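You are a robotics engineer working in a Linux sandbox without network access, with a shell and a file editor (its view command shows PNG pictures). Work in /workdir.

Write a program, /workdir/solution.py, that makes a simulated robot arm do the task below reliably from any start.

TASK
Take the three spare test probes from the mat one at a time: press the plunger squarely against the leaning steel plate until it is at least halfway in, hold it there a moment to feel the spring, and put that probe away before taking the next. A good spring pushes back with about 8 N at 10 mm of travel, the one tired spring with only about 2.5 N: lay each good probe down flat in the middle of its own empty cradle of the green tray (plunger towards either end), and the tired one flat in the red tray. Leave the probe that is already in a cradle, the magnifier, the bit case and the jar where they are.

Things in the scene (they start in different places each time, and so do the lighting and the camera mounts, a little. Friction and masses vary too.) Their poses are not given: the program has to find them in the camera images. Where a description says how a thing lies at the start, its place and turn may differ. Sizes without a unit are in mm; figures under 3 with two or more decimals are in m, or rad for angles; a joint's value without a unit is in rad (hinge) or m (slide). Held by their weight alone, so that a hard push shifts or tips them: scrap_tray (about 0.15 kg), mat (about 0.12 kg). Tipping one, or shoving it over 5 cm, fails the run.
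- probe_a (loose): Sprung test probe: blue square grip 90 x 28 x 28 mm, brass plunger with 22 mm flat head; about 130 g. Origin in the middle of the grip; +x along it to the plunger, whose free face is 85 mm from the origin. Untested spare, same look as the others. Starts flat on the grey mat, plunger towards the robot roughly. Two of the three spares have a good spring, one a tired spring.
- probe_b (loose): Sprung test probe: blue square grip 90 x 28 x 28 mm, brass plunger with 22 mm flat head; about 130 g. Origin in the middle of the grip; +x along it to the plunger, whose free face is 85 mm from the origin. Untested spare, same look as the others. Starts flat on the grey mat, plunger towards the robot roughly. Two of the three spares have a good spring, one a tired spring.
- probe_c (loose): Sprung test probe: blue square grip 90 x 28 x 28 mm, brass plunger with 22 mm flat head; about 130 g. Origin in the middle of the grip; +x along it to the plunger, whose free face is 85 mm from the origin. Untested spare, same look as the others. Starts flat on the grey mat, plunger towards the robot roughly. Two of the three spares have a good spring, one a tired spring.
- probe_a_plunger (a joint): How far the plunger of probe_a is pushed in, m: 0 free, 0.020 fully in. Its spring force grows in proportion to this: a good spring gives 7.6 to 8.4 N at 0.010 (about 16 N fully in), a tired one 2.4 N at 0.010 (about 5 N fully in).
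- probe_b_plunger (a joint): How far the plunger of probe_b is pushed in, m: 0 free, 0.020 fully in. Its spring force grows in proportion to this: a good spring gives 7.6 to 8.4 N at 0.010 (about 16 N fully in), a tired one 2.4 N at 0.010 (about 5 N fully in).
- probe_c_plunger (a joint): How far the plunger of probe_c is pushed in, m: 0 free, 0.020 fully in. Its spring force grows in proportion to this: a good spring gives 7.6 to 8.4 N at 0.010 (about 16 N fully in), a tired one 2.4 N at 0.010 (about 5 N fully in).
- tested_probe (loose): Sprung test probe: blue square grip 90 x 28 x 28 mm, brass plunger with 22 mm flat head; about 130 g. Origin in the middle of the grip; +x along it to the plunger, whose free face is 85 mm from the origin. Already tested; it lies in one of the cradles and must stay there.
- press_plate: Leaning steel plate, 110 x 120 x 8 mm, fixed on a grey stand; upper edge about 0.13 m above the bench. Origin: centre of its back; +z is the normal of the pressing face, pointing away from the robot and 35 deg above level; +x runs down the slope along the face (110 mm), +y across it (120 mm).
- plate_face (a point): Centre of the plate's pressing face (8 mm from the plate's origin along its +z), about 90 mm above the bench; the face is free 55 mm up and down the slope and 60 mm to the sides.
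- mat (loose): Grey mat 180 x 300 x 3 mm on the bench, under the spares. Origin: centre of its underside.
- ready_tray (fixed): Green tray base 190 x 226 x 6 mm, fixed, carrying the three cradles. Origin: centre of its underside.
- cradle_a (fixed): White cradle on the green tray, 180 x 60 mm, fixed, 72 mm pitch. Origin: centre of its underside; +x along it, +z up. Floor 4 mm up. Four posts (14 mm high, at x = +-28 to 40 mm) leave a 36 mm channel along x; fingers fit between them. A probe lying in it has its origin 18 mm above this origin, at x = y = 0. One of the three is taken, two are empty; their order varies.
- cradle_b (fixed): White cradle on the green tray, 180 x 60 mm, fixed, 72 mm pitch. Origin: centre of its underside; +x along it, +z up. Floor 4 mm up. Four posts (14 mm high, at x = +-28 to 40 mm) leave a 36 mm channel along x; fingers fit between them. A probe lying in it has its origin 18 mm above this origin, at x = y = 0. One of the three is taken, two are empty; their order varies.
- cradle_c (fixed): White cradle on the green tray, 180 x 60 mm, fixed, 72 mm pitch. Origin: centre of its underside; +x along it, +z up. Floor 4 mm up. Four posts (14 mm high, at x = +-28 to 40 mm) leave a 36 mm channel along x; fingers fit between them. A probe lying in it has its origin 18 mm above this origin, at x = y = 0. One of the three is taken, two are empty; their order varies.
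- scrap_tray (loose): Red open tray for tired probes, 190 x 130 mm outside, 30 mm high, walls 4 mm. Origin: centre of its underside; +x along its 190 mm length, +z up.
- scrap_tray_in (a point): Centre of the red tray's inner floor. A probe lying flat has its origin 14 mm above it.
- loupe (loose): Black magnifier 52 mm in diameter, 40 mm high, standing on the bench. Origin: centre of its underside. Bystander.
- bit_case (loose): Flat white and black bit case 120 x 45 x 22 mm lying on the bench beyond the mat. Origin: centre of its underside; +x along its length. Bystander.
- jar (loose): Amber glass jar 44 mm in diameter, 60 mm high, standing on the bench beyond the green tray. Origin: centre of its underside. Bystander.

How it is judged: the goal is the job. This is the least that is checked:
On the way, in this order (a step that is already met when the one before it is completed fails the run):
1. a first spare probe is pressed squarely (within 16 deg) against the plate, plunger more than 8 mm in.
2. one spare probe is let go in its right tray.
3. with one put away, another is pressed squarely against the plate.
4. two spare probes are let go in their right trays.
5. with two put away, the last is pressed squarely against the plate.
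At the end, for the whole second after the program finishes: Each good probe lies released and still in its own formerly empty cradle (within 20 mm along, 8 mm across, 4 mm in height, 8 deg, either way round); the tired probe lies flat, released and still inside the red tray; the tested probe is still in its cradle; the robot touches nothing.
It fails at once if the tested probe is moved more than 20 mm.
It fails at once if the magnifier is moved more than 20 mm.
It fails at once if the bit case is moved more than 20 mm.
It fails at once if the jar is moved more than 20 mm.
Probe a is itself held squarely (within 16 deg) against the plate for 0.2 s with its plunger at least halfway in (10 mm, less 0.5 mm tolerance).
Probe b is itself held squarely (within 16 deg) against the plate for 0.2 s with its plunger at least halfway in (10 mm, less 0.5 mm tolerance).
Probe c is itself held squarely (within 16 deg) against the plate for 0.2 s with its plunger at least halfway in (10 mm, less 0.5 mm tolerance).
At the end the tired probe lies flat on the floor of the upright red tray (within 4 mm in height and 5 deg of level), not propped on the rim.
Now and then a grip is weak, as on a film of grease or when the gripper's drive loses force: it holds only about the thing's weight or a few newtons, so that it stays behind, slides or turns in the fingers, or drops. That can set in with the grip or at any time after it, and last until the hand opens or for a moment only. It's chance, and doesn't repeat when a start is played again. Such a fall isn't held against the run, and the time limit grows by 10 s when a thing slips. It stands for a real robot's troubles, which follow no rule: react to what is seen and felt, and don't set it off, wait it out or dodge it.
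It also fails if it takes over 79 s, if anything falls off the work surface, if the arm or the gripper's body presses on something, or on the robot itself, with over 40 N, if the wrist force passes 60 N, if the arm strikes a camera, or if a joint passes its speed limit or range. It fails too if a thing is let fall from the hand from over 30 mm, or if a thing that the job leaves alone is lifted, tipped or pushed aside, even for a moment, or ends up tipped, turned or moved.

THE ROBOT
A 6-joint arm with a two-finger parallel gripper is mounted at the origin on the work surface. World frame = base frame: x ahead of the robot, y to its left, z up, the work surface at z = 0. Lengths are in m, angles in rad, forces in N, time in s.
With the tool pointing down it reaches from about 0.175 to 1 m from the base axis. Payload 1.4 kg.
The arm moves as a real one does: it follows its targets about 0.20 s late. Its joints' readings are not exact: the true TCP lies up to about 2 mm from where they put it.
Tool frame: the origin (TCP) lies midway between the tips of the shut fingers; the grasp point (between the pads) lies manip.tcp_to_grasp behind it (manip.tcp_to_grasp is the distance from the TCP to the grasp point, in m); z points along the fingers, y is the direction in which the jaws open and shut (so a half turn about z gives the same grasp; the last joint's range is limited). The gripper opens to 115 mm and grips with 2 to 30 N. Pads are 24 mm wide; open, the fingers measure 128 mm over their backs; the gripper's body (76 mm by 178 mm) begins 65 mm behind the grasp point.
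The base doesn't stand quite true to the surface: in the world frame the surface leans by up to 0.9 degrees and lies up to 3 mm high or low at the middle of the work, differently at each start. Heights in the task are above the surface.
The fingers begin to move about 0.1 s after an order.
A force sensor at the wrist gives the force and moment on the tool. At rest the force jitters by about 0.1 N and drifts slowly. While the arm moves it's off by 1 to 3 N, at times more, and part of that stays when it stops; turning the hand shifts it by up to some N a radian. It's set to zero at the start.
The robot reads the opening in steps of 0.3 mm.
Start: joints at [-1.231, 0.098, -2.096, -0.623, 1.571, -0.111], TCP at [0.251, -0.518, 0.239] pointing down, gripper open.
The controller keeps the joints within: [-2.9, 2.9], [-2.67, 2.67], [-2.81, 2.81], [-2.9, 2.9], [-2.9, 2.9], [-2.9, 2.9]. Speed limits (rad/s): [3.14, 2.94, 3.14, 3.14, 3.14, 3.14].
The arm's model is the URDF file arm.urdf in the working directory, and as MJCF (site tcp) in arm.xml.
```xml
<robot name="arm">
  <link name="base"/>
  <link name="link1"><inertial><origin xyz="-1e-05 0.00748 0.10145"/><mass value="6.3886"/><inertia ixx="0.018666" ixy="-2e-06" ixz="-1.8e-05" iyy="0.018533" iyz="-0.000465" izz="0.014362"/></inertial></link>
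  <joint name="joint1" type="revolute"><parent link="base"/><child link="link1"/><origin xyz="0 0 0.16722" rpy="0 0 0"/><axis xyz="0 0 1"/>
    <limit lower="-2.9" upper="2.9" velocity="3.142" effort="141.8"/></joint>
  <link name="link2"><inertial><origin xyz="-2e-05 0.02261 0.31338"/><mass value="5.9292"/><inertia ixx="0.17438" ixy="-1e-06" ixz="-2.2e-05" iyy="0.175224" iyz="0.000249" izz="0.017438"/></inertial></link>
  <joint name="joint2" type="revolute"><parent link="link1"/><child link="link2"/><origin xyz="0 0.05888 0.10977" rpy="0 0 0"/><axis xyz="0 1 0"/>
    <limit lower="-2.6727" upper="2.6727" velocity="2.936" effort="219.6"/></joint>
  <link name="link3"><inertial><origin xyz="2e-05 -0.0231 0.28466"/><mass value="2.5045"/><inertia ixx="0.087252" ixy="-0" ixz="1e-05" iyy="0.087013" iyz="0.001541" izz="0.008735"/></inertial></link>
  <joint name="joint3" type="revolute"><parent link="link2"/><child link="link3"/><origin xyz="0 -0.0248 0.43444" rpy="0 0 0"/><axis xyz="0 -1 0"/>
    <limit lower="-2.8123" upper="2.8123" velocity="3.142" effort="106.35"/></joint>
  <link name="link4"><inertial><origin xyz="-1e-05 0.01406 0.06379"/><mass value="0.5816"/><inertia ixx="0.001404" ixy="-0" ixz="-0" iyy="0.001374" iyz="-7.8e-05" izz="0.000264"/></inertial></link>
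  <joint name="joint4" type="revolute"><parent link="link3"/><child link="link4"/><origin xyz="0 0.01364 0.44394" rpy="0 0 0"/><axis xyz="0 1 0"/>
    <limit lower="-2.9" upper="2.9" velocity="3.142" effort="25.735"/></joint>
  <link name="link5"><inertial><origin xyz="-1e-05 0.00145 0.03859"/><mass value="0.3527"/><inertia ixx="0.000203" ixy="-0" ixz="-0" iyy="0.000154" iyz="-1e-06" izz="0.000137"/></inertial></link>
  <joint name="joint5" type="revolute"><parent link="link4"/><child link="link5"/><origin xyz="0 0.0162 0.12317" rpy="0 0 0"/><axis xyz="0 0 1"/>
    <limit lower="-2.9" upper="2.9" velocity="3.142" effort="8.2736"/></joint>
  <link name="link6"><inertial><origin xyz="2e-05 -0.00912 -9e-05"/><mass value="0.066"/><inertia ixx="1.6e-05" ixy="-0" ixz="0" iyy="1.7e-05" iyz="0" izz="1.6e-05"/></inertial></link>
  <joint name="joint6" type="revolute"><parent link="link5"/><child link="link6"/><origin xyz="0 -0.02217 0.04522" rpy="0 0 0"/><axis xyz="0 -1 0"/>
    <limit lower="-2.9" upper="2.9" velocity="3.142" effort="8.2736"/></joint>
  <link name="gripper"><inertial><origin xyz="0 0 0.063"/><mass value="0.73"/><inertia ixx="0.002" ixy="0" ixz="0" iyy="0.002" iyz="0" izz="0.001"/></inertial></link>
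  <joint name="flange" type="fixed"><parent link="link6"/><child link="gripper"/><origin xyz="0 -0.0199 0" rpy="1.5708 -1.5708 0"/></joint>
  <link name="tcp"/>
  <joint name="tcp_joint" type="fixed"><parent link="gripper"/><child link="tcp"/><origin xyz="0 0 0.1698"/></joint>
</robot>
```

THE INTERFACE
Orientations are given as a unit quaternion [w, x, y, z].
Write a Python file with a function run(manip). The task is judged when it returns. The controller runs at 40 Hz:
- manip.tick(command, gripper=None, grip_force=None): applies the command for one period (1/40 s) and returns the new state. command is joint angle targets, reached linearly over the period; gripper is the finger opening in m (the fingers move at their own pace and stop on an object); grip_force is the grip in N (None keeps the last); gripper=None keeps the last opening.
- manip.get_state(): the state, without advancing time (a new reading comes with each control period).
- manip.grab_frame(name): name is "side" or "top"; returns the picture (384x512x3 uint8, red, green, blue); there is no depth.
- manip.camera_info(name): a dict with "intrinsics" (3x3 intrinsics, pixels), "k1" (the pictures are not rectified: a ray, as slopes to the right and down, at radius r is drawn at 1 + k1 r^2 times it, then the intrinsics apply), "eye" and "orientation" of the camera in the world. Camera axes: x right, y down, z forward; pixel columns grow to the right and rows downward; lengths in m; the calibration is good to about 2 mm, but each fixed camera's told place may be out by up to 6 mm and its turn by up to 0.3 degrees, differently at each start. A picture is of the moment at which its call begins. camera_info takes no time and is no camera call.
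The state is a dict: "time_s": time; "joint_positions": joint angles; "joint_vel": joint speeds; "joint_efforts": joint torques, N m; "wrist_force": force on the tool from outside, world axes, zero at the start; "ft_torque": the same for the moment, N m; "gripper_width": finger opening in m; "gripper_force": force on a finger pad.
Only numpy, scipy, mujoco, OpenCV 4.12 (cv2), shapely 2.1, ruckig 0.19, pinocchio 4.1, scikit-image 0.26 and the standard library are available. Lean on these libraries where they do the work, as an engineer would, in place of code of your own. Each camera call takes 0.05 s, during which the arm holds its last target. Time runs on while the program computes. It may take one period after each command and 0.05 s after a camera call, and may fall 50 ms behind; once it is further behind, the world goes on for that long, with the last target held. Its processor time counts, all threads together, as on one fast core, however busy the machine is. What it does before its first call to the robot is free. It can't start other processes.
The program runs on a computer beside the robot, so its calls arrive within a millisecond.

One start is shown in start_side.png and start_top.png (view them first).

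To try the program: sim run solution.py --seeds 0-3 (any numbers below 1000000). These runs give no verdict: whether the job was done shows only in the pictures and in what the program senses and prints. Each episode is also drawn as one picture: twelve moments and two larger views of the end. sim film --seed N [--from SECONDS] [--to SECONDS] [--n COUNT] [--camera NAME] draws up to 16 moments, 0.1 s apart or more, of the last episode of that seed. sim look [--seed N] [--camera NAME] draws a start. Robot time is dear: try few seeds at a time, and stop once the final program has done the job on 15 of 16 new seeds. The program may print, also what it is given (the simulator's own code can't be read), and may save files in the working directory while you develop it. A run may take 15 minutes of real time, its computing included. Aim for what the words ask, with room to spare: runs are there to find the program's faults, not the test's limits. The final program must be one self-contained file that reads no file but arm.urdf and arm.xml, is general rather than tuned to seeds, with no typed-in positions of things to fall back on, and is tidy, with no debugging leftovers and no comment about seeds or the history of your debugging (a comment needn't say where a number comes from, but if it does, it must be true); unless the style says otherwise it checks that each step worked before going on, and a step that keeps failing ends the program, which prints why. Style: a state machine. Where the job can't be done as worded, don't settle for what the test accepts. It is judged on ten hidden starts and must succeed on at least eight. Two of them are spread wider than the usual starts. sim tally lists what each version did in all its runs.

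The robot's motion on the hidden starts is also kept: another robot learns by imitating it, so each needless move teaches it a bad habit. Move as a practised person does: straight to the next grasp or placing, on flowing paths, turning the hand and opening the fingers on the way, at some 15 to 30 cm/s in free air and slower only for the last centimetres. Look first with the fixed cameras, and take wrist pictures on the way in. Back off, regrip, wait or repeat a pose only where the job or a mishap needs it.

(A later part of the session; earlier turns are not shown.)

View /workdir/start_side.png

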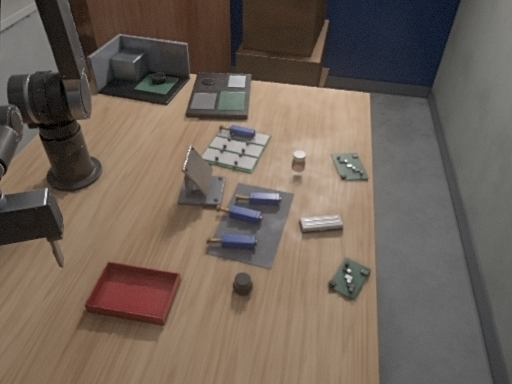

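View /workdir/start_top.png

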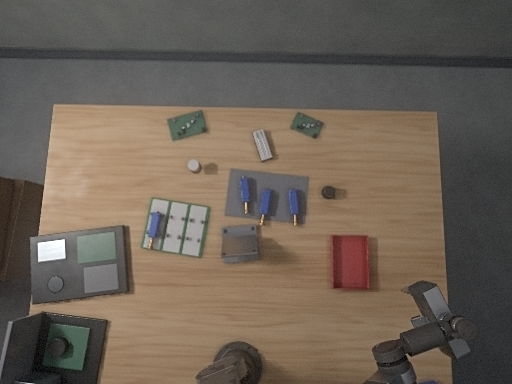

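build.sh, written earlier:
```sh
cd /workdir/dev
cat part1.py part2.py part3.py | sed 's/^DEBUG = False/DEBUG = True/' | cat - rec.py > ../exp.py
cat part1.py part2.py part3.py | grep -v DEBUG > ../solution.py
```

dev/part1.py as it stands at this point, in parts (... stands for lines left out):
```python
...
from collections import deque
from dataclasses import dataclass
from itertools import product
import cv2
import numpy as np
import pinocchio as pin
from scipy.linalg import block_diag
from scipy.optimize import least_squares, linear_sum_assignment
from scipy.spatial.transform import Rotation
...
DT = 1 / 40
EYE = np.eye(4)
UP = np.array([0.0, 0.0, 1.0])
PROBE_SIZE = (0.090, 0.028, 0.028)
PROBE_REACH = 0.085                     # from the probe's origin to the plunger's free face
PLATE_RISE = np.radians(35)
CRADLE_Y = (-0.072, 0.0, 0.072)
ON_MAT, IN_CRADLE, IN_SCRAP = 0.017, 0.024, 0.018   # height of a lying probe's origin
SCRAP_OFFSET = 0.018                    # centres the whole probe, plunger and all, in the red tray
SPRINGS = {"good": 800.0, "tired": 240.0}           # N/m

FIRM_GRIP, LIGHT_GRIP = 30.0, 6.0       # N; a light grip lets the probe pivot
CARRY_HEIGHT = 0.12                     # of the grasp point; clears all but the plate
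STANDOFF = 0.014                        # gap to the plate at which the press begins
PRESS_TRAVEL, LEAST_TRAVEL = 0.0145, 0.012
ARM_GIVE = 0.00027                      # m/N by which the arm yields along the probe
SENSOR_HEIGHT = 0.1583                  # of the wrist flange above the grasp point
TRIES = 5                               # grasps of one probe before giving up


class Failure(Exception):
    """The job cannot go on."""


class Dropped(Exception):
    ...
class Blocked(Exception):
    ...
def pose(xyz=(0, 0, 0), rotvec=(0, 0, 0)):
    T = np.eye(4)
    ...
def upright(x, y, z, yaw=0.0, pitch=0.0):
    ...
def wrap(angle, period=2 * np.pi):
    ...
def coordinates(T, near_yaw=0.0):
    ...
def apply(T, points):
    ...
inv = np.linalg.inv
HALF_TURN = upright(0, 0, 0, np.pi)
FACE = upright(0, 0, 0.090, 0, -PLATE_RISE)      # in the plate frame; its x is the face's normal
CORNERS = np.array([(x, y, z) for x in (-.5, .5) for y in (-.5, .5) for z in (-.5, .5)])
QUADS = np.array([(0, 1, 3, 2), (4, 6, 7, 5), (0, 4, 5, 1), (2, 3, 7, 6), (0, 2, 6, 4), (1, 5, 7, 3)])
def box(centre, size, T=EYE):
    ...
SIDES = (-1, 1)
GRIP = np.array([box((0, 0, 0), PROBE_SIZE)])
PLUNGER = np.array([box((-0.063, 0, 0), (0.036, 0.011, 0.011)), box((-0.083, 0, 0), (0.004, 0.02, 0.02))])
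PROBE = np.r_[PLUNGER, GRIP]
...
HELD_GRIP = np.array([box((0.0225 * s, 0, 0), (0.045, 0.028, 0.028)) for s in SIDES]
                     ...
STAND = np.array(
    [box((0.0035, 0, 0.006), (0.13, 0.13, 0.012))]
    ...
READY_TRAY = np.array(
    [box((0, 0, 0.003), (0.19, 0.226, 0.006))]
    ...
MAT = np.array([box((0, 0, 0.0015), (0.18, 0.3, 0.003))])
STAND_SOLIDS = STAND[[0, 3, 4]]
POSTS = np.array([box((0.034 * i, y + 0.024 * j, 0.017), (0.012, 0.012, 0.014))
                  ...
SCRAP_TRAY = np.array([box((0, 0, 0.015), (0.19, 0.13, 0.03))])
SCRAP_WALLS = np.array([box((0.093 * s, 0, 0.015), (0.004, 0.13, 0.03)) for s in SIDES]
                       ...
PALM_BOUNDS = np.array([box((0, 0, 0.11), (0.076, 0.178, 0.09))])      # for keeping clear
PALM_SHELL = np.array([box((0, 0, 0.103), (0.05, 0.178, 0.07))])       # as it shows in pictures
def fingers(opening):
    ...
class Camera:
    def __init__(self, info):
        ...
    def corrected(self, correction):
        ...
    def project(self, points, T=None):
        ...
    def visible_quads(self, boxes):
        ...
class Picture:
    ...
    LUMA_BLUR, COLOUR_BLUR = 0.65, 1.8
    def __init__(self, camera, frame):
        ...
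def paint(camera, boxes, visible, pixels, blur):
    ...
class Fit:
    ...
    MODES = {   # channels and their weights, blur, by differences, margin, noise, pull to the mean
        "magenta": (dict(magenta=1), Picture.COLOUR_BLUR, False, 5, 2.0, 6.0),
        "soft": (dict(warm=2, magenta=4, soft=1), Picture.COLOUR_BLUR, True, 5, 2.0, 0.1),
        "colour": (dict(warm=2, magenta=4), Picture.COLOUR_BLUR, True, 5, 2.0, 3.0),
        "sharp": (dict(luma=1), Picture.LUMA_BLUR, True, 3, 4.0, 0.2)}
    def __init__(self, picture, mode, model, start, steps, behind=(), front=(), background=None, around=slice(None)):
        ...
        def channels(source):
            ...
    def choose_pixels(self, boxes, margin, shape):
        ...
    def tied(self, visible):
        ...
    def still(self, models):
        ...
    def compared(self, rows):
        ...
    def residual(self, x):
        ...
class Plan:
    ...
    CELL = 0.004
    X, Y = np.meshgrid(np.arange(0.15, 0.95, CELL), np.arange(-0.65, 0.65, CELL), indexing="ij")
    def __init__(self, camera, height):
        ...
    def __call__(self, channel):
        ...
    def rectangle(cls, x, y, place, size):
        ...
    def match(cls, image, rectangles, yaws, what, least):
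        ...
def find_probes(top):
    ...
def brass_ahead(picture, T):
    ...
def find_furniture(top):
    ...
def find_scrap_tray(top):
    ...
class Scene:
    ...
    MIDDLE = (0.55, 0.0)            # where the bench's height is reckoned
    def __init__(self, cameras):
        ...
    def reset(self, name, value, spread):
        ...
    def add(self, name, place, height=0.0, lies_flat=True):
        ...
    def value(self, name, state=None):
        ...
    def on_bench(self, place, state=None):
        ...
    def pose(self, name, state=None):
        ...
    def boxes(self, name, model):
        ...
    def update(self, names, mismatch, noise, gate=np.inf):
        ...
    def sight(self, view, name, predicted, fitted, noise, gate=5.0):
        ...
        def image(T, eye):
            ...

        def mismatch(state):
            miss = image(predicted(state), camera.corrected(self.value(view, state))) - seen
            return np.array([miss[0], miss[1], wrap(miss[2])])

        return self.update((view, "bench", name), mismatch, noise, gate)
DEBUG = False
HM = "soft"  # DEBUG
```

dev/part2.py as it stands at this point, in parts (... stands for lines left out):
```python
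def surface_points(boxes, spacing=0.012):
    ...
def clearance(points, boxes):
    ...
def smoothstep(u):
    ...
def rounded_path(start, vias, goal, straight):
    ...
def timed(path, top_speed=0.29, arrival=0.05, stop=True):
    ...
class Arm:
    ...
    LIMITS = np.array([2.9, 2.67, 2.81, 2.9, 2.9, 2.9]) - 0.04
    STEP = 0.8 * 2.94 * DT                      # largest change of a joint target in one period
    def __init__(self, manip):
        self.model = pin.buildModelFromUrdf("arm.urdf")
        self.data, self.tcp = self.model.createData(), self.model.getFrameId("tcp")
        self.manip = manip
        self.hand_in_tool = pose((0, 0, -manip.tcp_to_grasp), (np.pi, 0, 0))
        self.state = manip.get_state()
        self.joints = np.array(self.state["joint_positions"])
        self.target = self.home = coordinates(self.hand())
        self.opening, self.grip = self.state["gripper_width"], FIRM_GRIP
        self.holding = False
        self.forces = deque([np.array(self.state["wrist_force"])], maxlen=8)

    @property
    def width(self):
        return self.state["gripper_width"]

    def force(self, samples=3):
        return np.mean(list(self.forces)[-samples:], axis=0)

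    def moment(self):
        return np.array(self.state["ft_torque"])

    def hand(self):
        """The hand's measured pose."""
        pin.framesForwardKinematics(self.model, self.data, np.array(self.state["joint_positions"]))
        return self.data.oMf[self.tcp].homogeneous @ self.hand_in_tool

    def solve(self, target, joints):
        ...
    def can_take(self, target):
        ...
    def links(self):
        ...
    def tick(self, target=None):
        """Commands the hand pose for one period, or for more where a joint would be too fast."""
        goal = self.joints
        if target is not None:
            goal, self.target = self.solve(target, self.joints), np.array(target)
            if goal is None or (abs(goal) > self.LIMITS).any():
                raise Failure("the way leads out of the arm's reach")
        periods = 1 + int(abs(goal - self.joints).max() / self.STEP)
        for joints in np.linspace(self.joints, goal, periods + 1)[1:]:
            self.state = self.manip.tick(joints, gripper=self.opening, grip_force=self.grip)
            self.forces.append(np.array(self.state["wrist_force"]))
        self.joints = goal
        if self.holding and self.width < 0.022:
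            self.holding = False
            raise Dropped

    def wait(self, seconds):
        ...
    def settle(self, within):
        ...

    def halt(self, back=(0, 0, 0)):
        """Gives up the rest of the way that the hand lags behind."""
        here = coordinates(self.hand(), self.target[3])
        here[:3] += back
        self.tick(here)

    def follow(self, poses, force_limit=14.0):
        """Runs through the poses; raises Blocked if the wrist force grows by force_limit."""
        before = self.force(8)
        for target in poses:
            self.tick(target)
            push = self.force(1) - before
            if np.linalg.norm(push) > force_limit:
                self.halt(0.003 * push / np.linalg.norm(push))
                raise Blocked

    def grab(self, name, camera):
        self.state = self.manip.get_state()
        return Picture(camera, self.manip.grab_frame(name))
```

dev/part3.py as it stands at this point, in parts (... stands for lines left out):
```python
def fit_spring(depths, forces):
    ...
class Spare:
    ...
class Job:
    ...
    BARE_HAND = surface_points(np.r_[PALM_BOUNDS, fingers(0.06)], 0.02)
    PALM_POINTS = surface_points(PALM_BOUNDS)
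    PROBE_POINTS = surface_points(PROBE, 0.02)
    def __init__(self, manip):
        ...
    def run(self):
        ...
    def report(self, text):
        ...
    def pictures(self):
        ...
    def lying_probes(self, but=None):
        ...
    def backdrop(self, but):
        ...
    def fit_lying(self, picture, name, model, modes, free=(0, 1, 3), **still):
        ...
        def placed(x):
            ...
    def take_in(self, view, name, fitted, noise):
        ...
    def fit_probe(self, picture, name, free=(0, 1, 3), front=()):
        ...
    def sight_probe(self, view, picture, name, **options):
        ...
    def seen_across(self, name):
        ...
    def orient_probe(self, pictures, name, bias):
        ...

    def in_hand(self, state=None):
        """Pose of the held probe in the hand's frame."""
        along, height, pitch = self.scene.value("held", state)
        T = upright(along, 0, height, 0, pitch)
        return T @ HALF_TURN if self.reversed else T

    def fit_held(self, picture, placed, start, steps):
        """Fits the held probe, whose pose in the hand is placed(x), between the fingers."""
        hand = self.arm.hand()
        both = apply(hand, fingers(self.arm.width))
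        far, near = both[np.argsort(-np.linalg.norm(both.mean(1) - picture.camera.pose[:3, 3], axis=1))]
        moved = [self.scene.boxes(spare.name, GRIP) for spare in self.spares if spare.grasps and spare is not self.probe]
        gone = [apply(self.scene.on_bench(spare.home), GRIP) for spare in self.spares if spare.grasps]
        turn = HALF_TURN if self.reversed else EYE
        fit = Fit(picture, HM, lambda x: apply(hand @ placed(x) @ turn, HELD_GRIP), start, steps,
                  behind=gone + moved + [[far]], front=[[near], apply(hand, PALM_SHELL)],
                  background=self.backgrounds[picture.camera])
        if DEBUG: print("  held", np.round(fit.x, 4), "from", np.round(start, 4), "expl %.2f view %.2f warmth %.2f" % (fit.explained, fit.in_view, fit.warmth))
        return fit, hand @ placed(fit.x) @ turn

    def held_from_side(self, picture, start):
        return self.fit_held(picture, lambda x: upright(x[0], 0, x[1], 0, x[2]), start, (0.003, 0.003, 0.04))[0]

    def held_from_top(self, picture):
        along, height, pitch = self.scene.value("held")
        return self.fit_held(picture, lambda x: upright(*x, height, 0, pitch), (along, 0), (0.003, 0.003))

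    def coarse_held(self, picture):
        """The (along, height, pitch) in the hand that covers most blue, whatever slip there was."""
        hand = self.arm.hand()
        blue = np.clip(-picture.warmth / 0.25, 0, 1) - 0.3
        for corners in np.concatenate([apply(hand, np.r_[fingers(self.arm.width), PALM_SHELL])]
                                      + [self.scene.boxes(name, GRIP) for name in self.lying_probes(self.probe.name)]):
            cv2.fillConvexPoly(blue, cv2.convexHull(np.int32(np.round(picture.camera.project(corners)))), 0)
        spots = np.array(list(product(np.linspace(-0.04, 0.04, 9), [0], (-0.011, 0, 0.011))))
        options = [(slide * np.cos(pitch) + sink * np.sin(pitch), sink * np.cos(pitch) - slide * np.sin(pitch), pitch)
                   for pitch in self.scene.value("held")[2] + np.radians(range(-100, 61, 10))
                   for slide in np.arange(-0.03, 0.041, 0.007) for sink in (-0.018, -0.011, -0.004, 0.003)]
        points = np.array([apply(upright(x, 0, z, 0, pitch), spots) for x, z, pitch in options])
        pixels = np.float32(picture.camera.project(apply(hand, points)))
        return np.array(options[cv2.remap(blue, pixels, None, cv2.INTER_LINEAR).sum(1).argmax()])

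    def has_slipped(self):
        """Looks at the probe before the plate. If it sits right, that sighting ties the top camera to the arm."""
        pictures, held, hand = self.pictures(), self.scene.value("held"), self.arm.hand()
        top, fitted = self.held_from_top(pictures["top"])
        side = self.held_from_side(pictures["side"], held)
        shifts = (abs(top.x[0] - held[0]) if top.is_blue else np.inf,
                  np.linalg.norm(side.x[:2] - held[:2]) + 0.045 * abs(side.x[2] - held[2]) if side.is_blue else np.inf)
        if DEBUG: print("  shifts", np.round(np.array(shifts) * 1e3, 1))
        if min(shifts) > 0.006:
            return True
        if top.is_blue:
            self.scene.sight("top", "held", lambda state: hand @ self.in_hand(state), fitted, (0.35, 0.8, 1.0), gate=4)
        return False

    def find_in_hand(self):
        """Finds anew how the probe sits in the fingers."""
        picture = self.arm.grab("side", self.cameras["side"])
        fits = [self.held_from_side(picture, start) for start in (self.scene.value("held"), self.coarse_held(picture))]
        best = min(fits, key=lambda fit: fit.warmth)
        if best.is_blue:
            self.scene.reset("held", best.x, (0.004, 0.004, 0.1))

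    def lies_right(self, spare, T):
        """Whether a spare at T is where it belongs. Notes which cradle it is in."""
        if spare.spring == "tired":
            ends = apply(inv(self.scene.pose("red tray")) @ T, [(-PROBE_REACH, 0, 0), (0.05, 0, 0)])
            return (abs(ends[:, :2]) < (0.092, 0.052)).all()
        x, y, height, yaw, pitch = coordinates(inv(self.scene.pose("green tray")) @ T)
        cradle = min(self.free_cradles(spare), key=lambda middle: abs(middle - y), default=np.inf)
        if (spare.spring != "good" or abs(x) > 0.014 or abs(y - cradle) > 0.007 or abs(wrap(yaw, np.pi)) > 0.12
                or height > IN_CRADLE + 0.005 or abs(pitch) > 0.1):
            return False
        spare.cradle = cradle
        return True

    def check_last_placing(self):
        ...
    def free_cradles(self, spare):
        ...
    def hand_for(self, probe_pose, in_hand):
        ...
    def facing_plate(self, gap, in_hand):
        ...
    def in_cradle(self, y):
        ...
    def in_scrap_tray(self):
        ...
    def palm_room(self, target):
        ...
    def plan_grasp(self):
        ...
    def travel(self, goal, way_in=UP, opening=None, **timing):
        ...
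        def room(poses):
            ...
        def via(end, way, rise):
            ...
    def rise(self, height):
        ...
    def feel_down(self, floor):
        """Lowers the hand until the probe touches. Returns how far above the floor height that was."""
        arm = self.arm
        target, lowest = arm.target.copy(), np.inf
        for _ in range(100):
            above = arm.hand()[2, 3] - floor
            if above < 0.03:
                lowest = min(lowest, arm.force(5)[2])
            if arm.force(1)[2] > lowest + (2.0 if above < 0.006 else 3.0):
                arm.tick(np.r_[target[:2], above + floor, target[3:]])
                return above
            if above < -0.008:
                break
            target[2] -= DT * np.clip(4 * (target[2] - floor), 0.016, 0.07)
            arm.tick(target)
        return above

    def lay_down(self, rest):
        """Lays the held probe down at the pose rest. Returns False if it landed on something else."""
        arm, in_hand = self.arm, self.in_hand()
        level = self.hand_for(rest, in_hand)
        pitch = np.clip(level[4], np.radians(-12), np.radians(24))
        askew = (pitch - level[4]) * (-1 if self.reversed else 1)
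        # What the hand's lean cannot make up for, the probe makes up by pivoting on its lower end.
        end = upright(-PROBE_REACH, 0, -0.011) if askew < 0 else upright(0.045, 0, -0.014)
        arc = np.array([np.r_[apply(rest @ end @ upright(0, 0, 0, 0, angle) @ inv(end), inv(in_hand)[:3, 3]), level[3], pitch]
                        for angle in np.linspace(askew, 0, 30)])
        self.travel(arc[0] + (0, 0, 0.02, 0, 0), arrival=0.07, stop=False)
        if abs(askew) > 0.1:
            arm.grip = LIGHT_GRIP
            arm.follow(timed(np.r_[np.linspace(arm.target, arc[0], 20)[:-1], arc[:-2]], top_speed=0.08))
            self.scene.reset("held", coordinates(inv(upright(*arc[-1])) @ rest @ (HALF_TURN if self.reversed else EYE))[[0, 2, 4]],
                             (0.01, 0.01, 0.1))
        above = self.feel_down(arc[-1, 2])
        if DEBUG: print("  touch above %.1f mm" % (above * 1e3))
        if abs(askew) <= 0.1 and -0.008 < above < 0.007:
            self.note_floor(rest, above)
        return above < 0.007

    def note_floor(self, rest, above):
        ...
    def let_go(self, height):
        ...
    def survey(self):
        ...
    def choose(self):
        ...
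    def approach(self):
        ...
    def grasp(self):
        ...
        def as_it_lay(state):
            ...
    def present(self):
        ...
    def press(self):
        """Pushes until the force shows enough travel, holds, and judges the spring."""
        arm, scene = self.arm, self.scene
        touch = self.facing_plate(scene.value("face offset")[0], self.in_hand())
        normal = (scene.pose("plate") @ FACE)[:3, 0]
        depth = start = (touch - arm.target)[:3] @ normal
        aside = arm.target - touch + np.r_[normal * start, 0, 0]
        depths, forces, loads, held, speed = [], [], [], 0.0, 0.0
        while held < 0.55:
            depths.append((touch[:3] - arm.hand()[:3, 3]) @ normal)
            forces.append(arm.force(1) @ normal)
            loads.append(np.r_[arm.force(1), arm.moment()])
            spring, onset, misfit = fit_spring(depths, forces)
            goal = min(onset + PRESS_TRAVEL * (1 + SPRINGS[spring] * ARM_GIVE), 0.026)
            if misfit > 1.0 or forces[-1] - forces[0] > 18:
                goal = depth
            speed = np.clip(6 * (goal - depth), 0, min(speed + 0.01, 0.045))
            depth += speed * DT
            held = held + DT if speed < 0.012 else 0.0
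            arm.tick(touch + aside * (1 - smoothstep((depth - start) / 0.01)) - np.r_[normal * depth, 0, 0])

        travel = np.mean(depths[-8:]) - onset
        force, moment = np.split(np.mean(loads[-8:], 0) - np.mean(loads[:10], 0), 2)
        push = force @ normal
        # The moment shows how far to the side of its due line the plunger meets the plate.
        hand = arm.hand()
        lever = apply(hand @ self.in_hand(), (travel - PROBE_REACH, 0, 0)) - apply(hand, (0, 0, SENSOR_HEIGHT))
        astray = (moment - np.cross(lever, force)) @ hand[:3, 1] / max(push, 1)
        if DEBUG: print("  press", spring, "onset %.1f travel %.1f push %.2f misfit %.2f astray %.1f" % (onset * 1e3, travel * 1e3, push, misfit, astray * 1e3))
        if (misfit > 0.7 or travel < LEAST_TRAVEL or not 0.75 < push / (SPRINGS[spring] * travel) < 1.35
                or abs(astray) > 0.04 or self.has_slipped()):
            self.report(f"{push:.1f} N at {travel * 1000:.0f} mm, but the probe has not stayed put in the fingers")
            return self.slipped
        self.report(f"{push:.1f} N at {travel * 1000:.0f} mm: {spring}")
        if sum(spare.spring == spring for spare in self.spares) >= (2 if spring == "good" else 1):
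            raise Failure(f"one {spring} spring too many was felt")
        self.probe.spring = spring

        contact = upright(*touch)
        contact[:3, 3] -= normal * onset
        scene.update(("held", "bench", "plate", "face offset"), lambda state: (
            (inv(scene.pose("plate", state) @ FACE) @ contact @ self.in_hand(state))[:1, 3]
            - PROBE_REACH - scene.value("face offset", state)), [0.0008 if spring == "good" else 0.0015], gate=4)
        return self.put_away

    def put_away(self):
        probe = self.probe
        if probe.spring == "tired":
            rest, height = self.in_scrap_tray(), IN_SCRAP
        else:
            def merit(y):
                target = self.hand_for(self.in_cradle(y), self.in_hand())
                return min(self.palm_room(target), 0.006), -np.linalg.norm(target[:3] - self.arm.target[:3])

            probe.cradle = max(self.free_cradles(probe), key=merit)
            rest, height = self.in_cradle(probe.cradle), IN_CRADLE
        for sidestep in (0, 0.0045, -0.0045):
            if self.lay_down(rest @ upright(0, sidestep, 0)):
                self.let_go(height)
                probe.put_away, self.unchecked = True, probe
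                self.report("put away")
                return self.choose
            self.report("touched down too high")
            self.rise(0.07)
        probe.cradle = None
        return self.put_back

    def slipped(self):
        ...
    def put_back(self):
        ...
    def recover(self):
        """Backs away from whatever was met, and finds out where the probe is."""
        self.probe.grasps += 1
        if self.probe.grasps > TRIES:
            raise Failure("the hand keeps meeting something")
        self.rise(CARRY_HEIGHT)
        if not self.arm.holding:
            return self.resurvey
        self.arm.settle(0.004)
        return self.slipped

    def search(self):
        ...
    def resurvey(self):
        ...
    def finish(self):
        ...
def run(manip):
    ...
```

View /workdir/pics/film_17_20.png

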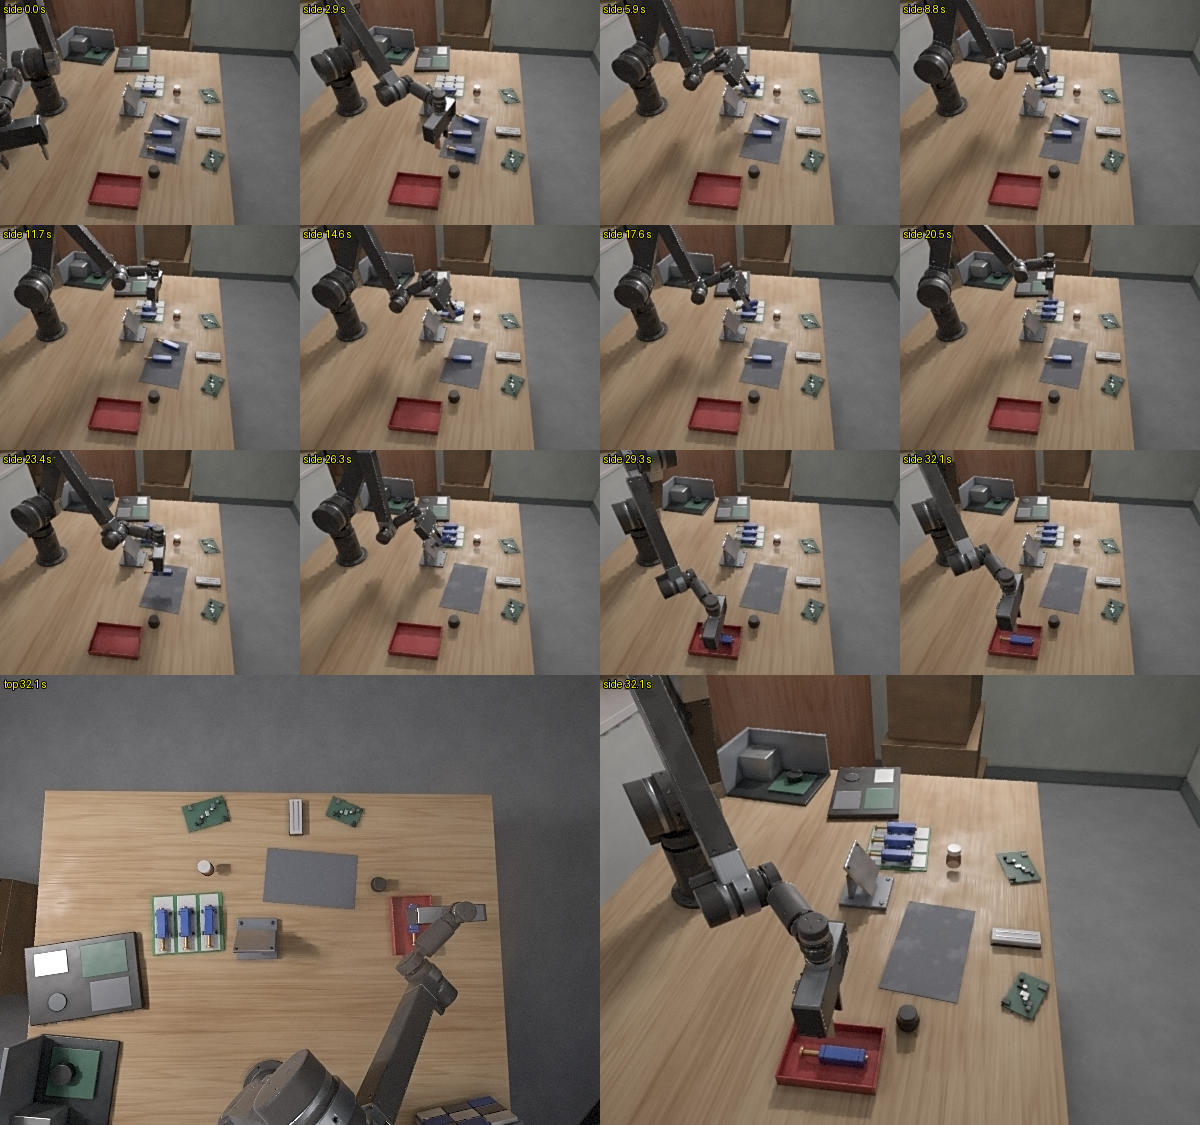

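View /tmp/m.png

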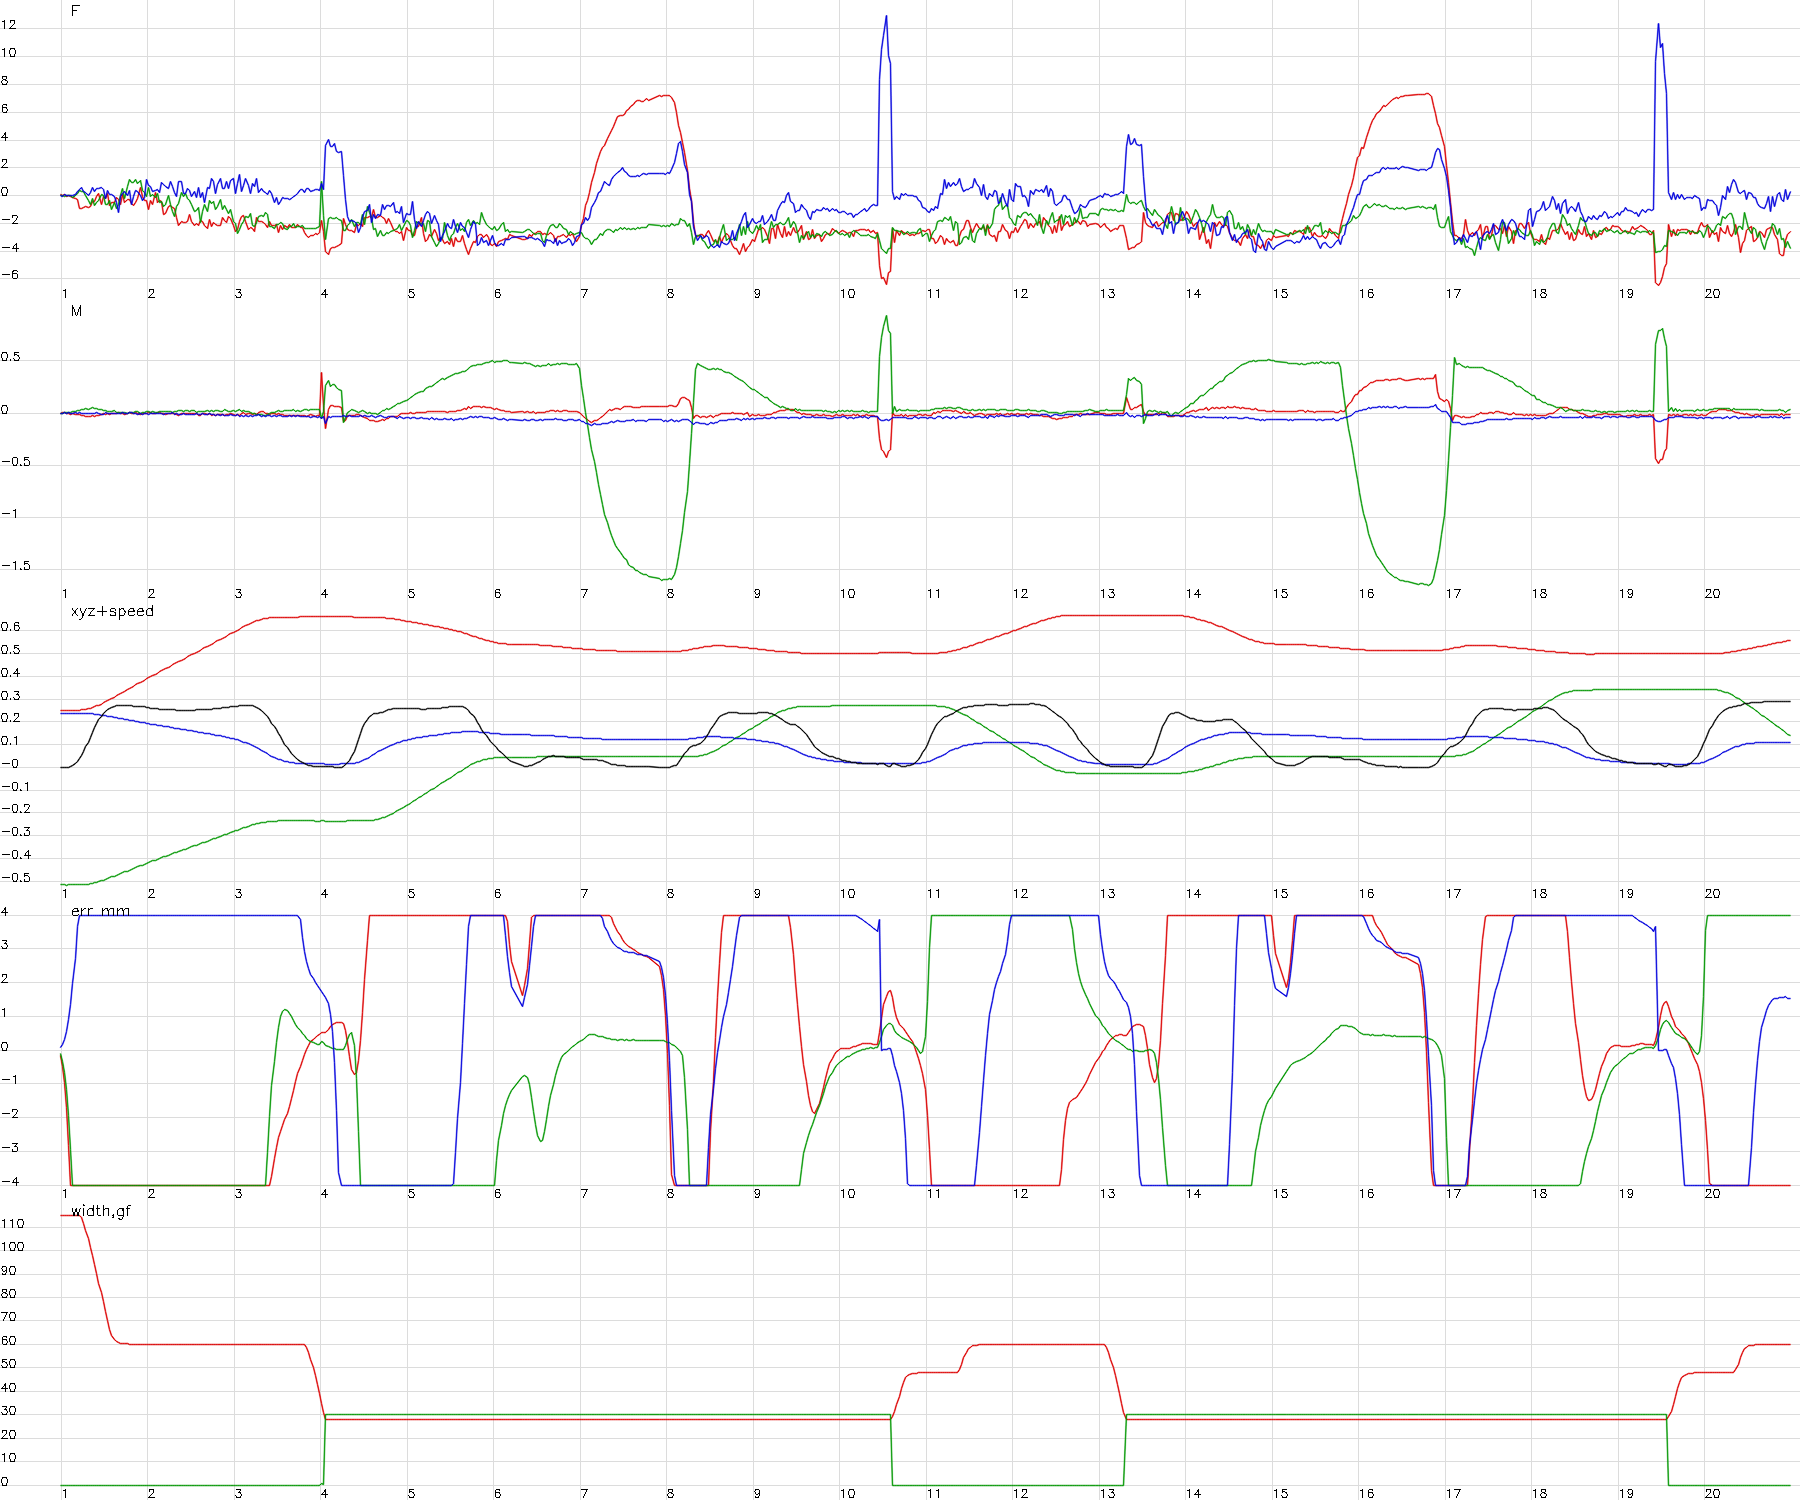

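```bash
cd /workdir/dev; cat > replay.py <<'E'
import sys,pickle,numpy as np,os
os.chdir('/workdir'); sys.path.insert(0,'.')
class Replay:
    tcp_to_grasp=.0115
    def __init__(s,fn): s.L=pickle.load(open(f'logs/{fn}.pkl','rb')); s.f=0; s.i=0; s.T=[x[2] for x in s.L['ticks']]
    def get_state(s): return s.L['frames'][min(s.f,len(s.L['frames'])-1)][1]
    def camera_info(s,n): return s.L['info'][n]
    def grab_frame(s,n):
        m,st,f=s.L['frames'][s.f]; assert m==n,(m,n,st['time_s']); s.f+=1
        while s.i<len(s.T) and s.T[s.i]['time_s']<=st['time_s']+1e-6: s.i+=1
        return f
    def tick(s,q,gripper=None,grip_force=None):
        if s.i<len(s.T) and s.T[s.i]['time_s']<=s.get_state()['time_s']+1e-6: s.i+=1
        return s.T[s.i-1]
if __name__=='__main__':
    import exp
    exp._run(Replay(sys.argv[1]))
E
cat > t15.py <<'E'
from replay import *
import exp; from exp import *
exp.DEBUG=False
np.set_printoptions(precision=1,suppress=True,linewidth=250,sign=' ',floatmode='fixed')
Fit.MODES['soft3']=(dict(warm=2,magenta=4,soft=1),1.8,True,5,2.,2.)
Fit.MODES['sharp2']=(dict(luma=1),.65,True,3,4.,2.)
orig=Job.has_slipped; R={}; G0=HELD_GRIP.copy(); cnt=[0]
def hs(self):
    m=self.arm.manip; f=m.f; pics=self.pictures(); m.f=f; held=self.scene.value('held').copy(); hold=cnt[0]%2; cnt[0]+=1
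    pl=PLUNGER.copy(); pl[...,0]=np.minimum(pl[...,0]+.014*hold,-.045)
    for mn,model in(('grip',G0),('plunger',np.r_[pl,G0])):
        exp.HELD_GRIP=model
        for modes in(['soft'],['soft3'],['colour'],['magenta'],['soft3','sharp'],['soft3','sharp2']):
            x=held
            for md in modes: exp.HM=md; x=self.held_from_side(pics['side'],x).x
            R.setdefault(('side',mn,str(modes)),[]).append((x-held)*(1e3,1e3,57.3))
            if mn=='grip' and len(modes)==1 or modes[-1]=='sharp2' and mn=='grip':
                exp.HM=modes[-1]; R.setdefault(('top',mn,str(modes)),[]).append((self.held_from_top(pics['top'])[0].x-(held[0],0))*1e3)
    exp.HM='soft'; exp.HELD_GRIP=G0
    return orig(self)
Job.has_slipped=hs; Job.report=lambda s,t:None
for fn in sys.argv[1:]: exp._run(Replay(fn))
for k in sorted(R):
    a=np.array(R[k]); print(k,'mean',a.mean(0),'std',a.std(0),'max',abs(a).max(0),'diff rms',np.sqrt(((a[1::2]-a[::2])**2).mean(0)))
E
OMP_NUM_THREADS=1 python3 t15.py 0.7540 0.7657 0.7246
```

```text
All three spares are tested and put away.
All three spares are tested and put away.
All three spares are tested and put away.
('side', 'grip', "['colour']") mean [ 2.5  0.6  2.9] std [ 1.6  1.4  1.8] max [ 5.3  3.8  5.8] diff rms [ 1.8  1.6  2.5]
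('side', 'grip', "['magenta']") mean [ 1.5  1.8  4.1] std [ 2.8  2.4  2.4] max [ 5.3  5.5  7.0] diff rms [ 3.6  1.6  2.4]
('side', 'grip', "['soft']") mean [ 3.2  0.1  2.2] std [ 1.9  1.5  2.6] max [ 6.2  3.5  6.4] diff rms [ 2.0  1.3  3.2]
('side', 'grip', "['soft3', 'sharp']") mean [ 2.2  0.1  0.7] std [ 2.5  1.7  3.1] max [ 6.2  3.4  7.9] diff rms [ 2.5  1.7  3.7]
('side', 'grip', "['soft3', 'sharp2']") mean [ 2.0 -0.0  0.4] std [ 2.6  1.7  3.2] max [ 6.1  3.5  8.1] diff rms [ 2.7  1.9  3.9]
('side', 'grip', "['soft3']") mean [ 2.4  0.2  2.0] std [ 2.0  1.6  2.4] max [ 4.9  3.9  5.3] diff rms [ 1.5  1.3  2.7]
('side', 'plunger', "['colour']") mean [ 2.1  0.3  2.2] std [ 1.7  1.4  1.0] max [ 5.1  3.6  3.9] diff rms [ 1.8  1.2  0.9]
('side', 'plunger', "['magenta']") mean [ 0.4  1.6  3.7] std [ 2.5  2.5  2.3] max [ 4.4  5.5  6.6] diff rms [ 1.2  1.4  1.8]
('side', 'plunger', "['soft']") mean [ 2.9  0.3  2.6] std [ 1.8  1.3  1.5] max [ 6.3  3.7  4.7] diff rms [ 1.9  0.8  1.2]
('side', 'plunger', "['soft3', 'sharp']") mean [ 2.4  0.4  1.1] std [ 2.0  1.5  1.9] max [ 6.0  3.5  4.4] diff rms [ 2.2  1.3  2.0]
('side', 'plunger', "['soft3', 'sharp2']") mean [ 2.3  0.4  1.0] std [ 2.0  1.5  2.0] max [ 5.8  3.5  4.4] diff rms [ 2.3  1.3  2.3]
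('side', 'plunger', "['soft3']") mean [ 2.1  0.2  1.7] std [ 1.8  1.4  1.3] max [ 4.9  3.5  3.8] diff rms [ 1.6  1.0  1.3]
('top', 'grip', "['colour']") mean [ 0.1  0.1] std [ 2.6  1.1] max [ 5.7  2.9] diff rms [ 2.2  1.2]
('top', 'grip', "['magenta']") mean [ 2.9  0.6] std [ 4.1  1.2] max [ 8.6  2.9] diff rms [ 1.5  1.2]
('top', 'grip', "['soft']") mean [-0.6 -0.2] std [ 2.3  1.1] max [ 4.5  3.3] diff rms [ 2.2  1.2]
('top', 'grip', "['soft3', 'sharp2']") mean [-0.2 -0.1] std [ 1.4  1.2] max [ 2.6  2.3] diff rms [ 2.1  0.9]
('top', 'grip', "['soft3']") mean [-0.6  0.1] std [ 2.7  1.2] max [ 4.9  3.1] diff rms [ 2.0  1.2]
```

```bash
cd /workdir/dev; python3 - <<'E'
s=open('part1.py').read()
s=s.replace('HM = "soft"  # DEBUG\n','').replace('SENSOR_HEIGHT = 0.1583                  # of the wrist flange above the grasp point\n','')
open('part1.py','w').write(s)
s=open('part2.py').read()
s=s.replace('''    def moment(self):
        return np.array(self.state["ft_torque"])

''','')
s=s.replace('''    def follow(self, poses, force_limit=14.0):
        """Runs through the poses; raises Blocked if the wrist force grows by force_limit."""
        before = self.force(8)
        for target in poses:
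            self.tick(target)
            push = self.force(1) - before
            if np.linalg.norm(push) > force_limit:
''','''    def follow(self, poses):
        """Runs through the poses; raises Blocked if the hand is pushed hard."""
        for target in poses:
            self.tick(target)
            push = self.force(1) - self.force_offset
            self.force_offset += 0.03 * push
            if np.linalg.norm(push) > 17:
''').replace('''        self.holding = False
        self.forces''','''        self.holding = False
        self.force_offset = np.zeros(3)         # the sensor's slowly changing reading in free air
        self.forces''')
open('part2.py','w').write(s)
s=open('part3.py').read()
def rep(a,b,c):
    global s
    i=s.index(a); j=s.index(b,i); s=s[:i]+c+s[j:]
s=s.replace('def fit_held(self, picture, placed, start, steps):','def fit_held(self, picture, model, placed, start, steps):')
s=s.replace('Fit(picture, HM, lambda x: apply(hand @ placed(x) @ turn, HELD_GRIP)','Fit(picture, "colour", lambda x: apply(hand @ placed(x) @ turn, model)')
rep('    def held_from_side','    def coarse_held','''    def held_from_side(self, picture, start, travel=0.0):
        plunger = PLUNGER.copy()
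        plunger[..., 0] = np.minimum(plunger[..., 0] + travel, -PROBE_SIZE[0] / 2)
        return self.fit_held(picture, np.r_[plunger, HELD_GRIP], lambda x: upright(x[0], 0, x[1], 0, x[2]),
                             start, (0.003, 0.003, 0.04))[0]

    def held_from_top(self, picture):
        along, height, pitch = self.scene.value("held")
        return self.fit_held(picture, HELD_GRIP, lambda x: upright(*x, height, 0, pitch), (along, 0), (0.003, 0.003))

''')
rep('    def has_slipped','        if top.is_blue:','''    def has_slipped(self, travel=0.0):
        """Looks at the probe before the plate. If it sits right, that ties the top camera to the arm."""
        pictures, held, hand = self.pictures(), self.scene.value("held"), self.arm.hand()
        top, fitted = self.held_from_top(pictures["top"])
        side = self.held_from_side(pictures["side"], held, travel)
        slide_top = abs(top.x[0] - held[0]) if top.is_blue else np.inf
        slide_side = np.linalg.norm(side.x[:2] - held[:2]) if side.is_blue else np.inf
        if DEBUG: print("  shifts", np.round(np.r_[top.x[0] - held[0], top.x[1], (side.x - held)[:2], (side.x - held)[2] * .0573] * 1e3, 1), round(side.warmth, 2))
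        if min(slide_top, slide_side) > 0.006 or abs(side.x[2] - held[2]) > 0.16:
            return True
''')
rep('    def find_in_hand','    def lies_right','''    def find_in_hand(self):
        """Finds anew how the probe sits in the fingers. Returns whether it has clearly moved."""
        picture, held = self.arm.grab("side", self.cameras["side"]), self.scene.value("held")
        best = min((self.held_from_side(picture, start) for start in (held, self.coarse_held(picture))),
                   key=lambda fit: fit.warmth)
        moved = best.is_blue and (np.linalg.norm(best.x[:2] - held[:2]) > 0.006 or abs(best.x[2] - held[2]) > 0.1)
        if moved:
            self.scene.reset("held", best.x, (0.004, 0.004, 0.1))
        return moved

''')
rep('        travel = np.mean(depths','        if DEBUG: print("  press"','''        travel, push = np.mean(depths[-8:]) - onset, np.mean(forces[-8:]) - np.mean(forces[:10])
''')
s=s.replace(' misfit %.2f astray %.1f" % (onset * 1e3, travel * 1e3, push, misfit, astray * 1e3))',' misfit %.2f" % (onset * 1e3, travel * 1e3, push, misfit))')
s=s.replace('or abs(astray) > 0.04 or self.has_slipped()):','or self.has_slipped(travel)):').replace("depths, forces, loads, held, speed = [], [], [], 0.0, 0.0","depths, forces, held, speed = [], [], 0.0, 0.0").replace("            loads.append(np.r_[arm.force(1), arm.moment()])\n","")
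s=s.replace('''            self.rise(0.07)
''','''            self.rise(CARRY_HEIGHT)
            self.arm.settle(0.004)
            if self.find_in_hand():
                break
''')
s=s.replace('0.016, 0.07)','0.011, 0.07)').replace('np.clip(4 * (target[2] - floor)','np.clip(5 * (target[2] - floor)')
s=s.replace('if abs(askew) <= 0.1 and -0.008 < above < 0.007:','if self.probe.grasps == 1 and abs(askew) <= 0.1 and -0.008 < above < 0.007:')
open('part3.py','w').write(s)
E
cat > inj.py <<'E'

# ---- development fault injection: (state, nth entry, delay s, kind)
class _Inj:
    def __init__(s,m): s.m=m; s.tcp_to_grasp=m.tcp_to_grasp; s.kind=None; s.t=0
    def __getattr__(s,n): return getattr(s.m,n)
    def tick(s,q,gripper=None,grip_force=None):
        on=s.kind and s.t>=s.t0
        if on and gripper>.03: s.kind=on=None
        if on and s.kind=='drop':
            if s.t<s.t0+.3: gripper=.036
            else: s.kind=None
        if on and s.kind=='weak': grip_force=2
        if on and s.kind=='blip':
            if s.t<s.t0+.9: grip_force=2
        st=s.m.tick(q,gripper=gripper,grip_force=grip_force); s.t=st['time_s']
        if on: st=dict(st,gripper_force=30.)
        return st
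    def get_state(s):
        st=s.m.get_state()
        return dict(st,gripper_force=30.) if s.kind else st
_run2=run; _I=[None]; _N={}
def _hook(name):
    f=getattr(Job,name)
    def g(self):
        _N[name]=_N.get(name,0)+1
        for st,n,dl,kind in FAULTS:
            if st==name and n==_N[name]:
                print('  INJECT',name,kind,round(_I[0].t+dl,1))
                if kind=='offset':
                    self.scene.mean[self.scene.slots[self.probe.name]][:2]+=dl*self.scene.pose(self.probe.name)[:2,0]
                elif kind=='trayoff': self.scene.mean[self.scene.slots['green tray']][1]+=dl
                else: _I[0].kind,_I[0].t0=kind,_I[0].t+dl
        return f(self)
    setattr(Job,name,g)
for _n in('approach','present','press','put_away'): _hook(_n)
def run(manip):
    _I[0]=_Inj(manip); _N.clear(); _run2(_I[0])
E
cat > goi.sh <<'E'
cd /workdir; (cat exp.py; echo "FAULTS=$2"; cat dev/inj.py; echo "$3") > expi.py; sim run expi.py --seeds $1 > /tmp/out_$1.txt; grep -vE "^    (green|mat|plate|red|probe)|upd|travel \[[^,]*\]" /tmp/out_$1.txt | sed 's/np.float64//g' | tail -n +14
head -2 /tmp/out_$1.txt
E
sh build.sh; sh goi.sh 17 "[('press',1,0,'weak'),('present',3,1.2,'drop'),('put_away',3,0.9,'drop')]"
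```

```text
      fit green tray [0.5983 0.2501 0.     0.1266 0.    ] expl 0.50 view 0.83 warmth 0.04
      held [0.0011 0.0025] from [0.0056 0.    ] expl 0.89 view 0.71 warmth -0.55
      held [ 0.01   -0.001   0.0024] from [ 0.0056 -0.0065  0.0021] expl 0.72 view 0.79 warmth -0.30
      shifts [-4.5  2.5  4.3  5.5  0. ] -0.3
      INJECT press weak 5.9
      press tired onset -2.7 travel 21.3 push 4.73 misfit 0.68
      held [0.0063 0.0017] from [0.0067 0.    ] expl 0.90 view 0.76 warmth -0.58
      held [ 0.0112 -0.0045  0.0784] from [ 0.0067 -0.0051  0.0012] expl 0.73 view 0.78 warmth -0.38
      shifts [-0.5  1.7  4.5  0.6  4.4] -0.38
      7.6 s  spare 3: 4.7 N at 21 mm: tired
      touch above -0.0 mm
     11.3 s  spare 3: put away
      fit spare 3 [ 0.4317 -0.4184  0.018  -0.0285  0.    ] expl 0.87 view 1.00 warmth -0.48
      PLACED top [32.3  0.1 18.   1.3 -0. ]
      held [0.0039 0.0003] from [0.0054 0.    ] expl 0.89 view 0.72 warmth -0.51
      held [ 0.0078 -0.0032 -0.0054] from [ 0.0054 -0.0066  0.0022] expl 0.71 view 0.80 warmth -0.32
      shifts [-1.5  0.3  2.4  3.4 -0.4] -0.32
      press good onset 3.5 travel 13.5 push 10.61 misfit 0.31
      held [0.0043 0.0003] from [0.0052 0.    ] expl 0.85 view 0.75 warmth -0.49
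      held [ 0.0057 -0.0034  0.022 ] from [ 0.0052 -0.0064  0.0019] expl 0.73 view 0.79 warmth -0.28
      shifts [-0.9  0.3  0.5  3.   1.2] -0.28
     17.6 s  spare 2: 10.6 N at 14 mm: good
      touch above 1.6 mm
     20.2 s  spare 2: put away
      fit spare 2 [0.6019 0.2478 0.024  0.1242 0.    ] expl 0.91 view 1.00 warmth -0.52
      PLACED top [ 0.5  0.8 24.   1.3  0. ]
      INJECT present drop 23.8
     24.4 s  spare 1: lost from the fingers
      fit red tray [ 0.3999 -0.4186  0.     -0.0311  0.    ] expl 0.86 view 1.00 warmth 0.60
      fit spare 1 [0.555  0.0811 0.024  0.2553 0.    ] expl 0.94 view 1.00 warmth -0.53
      fit spare 1 [0.5548 0.0811 0.0177 0.2544 0.0567] expl 0.86 view 1.00 warmth -0.43
      fit spare 3 [ 0.4329 -0.4167  0.024  -0.0292  0.    ] expl 0.92 view 1.00 warmth -0.47
      fit spare 3 [ 0.4311 -0.4167  0.0121 -0.0387 -0.0064] expl 0.87 view 1.00 warmth -0.43
      held [0.0061 0.0003] from [0.0056 0.    ] expl 0.89 view 0.73 warmth -0.50
      held [ 0.0071 -0.0029  0.0188] from [ 0.0056 -0.0064  0.002 ] expl 0.66 view 0.80 warmth -0.32
      shifts [0.4 0.3 1.4 3.5 1. ] -0.32
      press tired onset -1.2 travel 13.8 push 2.96 misfit 0.27
      held [0.0043 0.0002] from [0.0058 0.    ] expl 0.86 view 0.74 warmth -0.51
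      held [ 0.0056 -0.0034  0.0387] from [ 0.0058 -0.0066  0.002 ] expl 0.72 view 0.79 warmth -0.31
      shifts [-1.5  0.2 -0.2  3.2  2.1] -0.31
     34.5 s  spare 1: 3.0 N at 14 mm: tired
    Stopped: one tired spring too many was felt
    log /workdir/logs/0.7361.pkl
seed 17 drawn, picture: /workdir/pics/film_18_17.png
1 run
seed 17: ran (35.9 s, 1.12 s of it while the program computed)
  peaks (forces smoothed over 0.04 s; joint_speed as a share of its limit): {'wrist_N': 10.78, 'joint_speed': 0.51}
```

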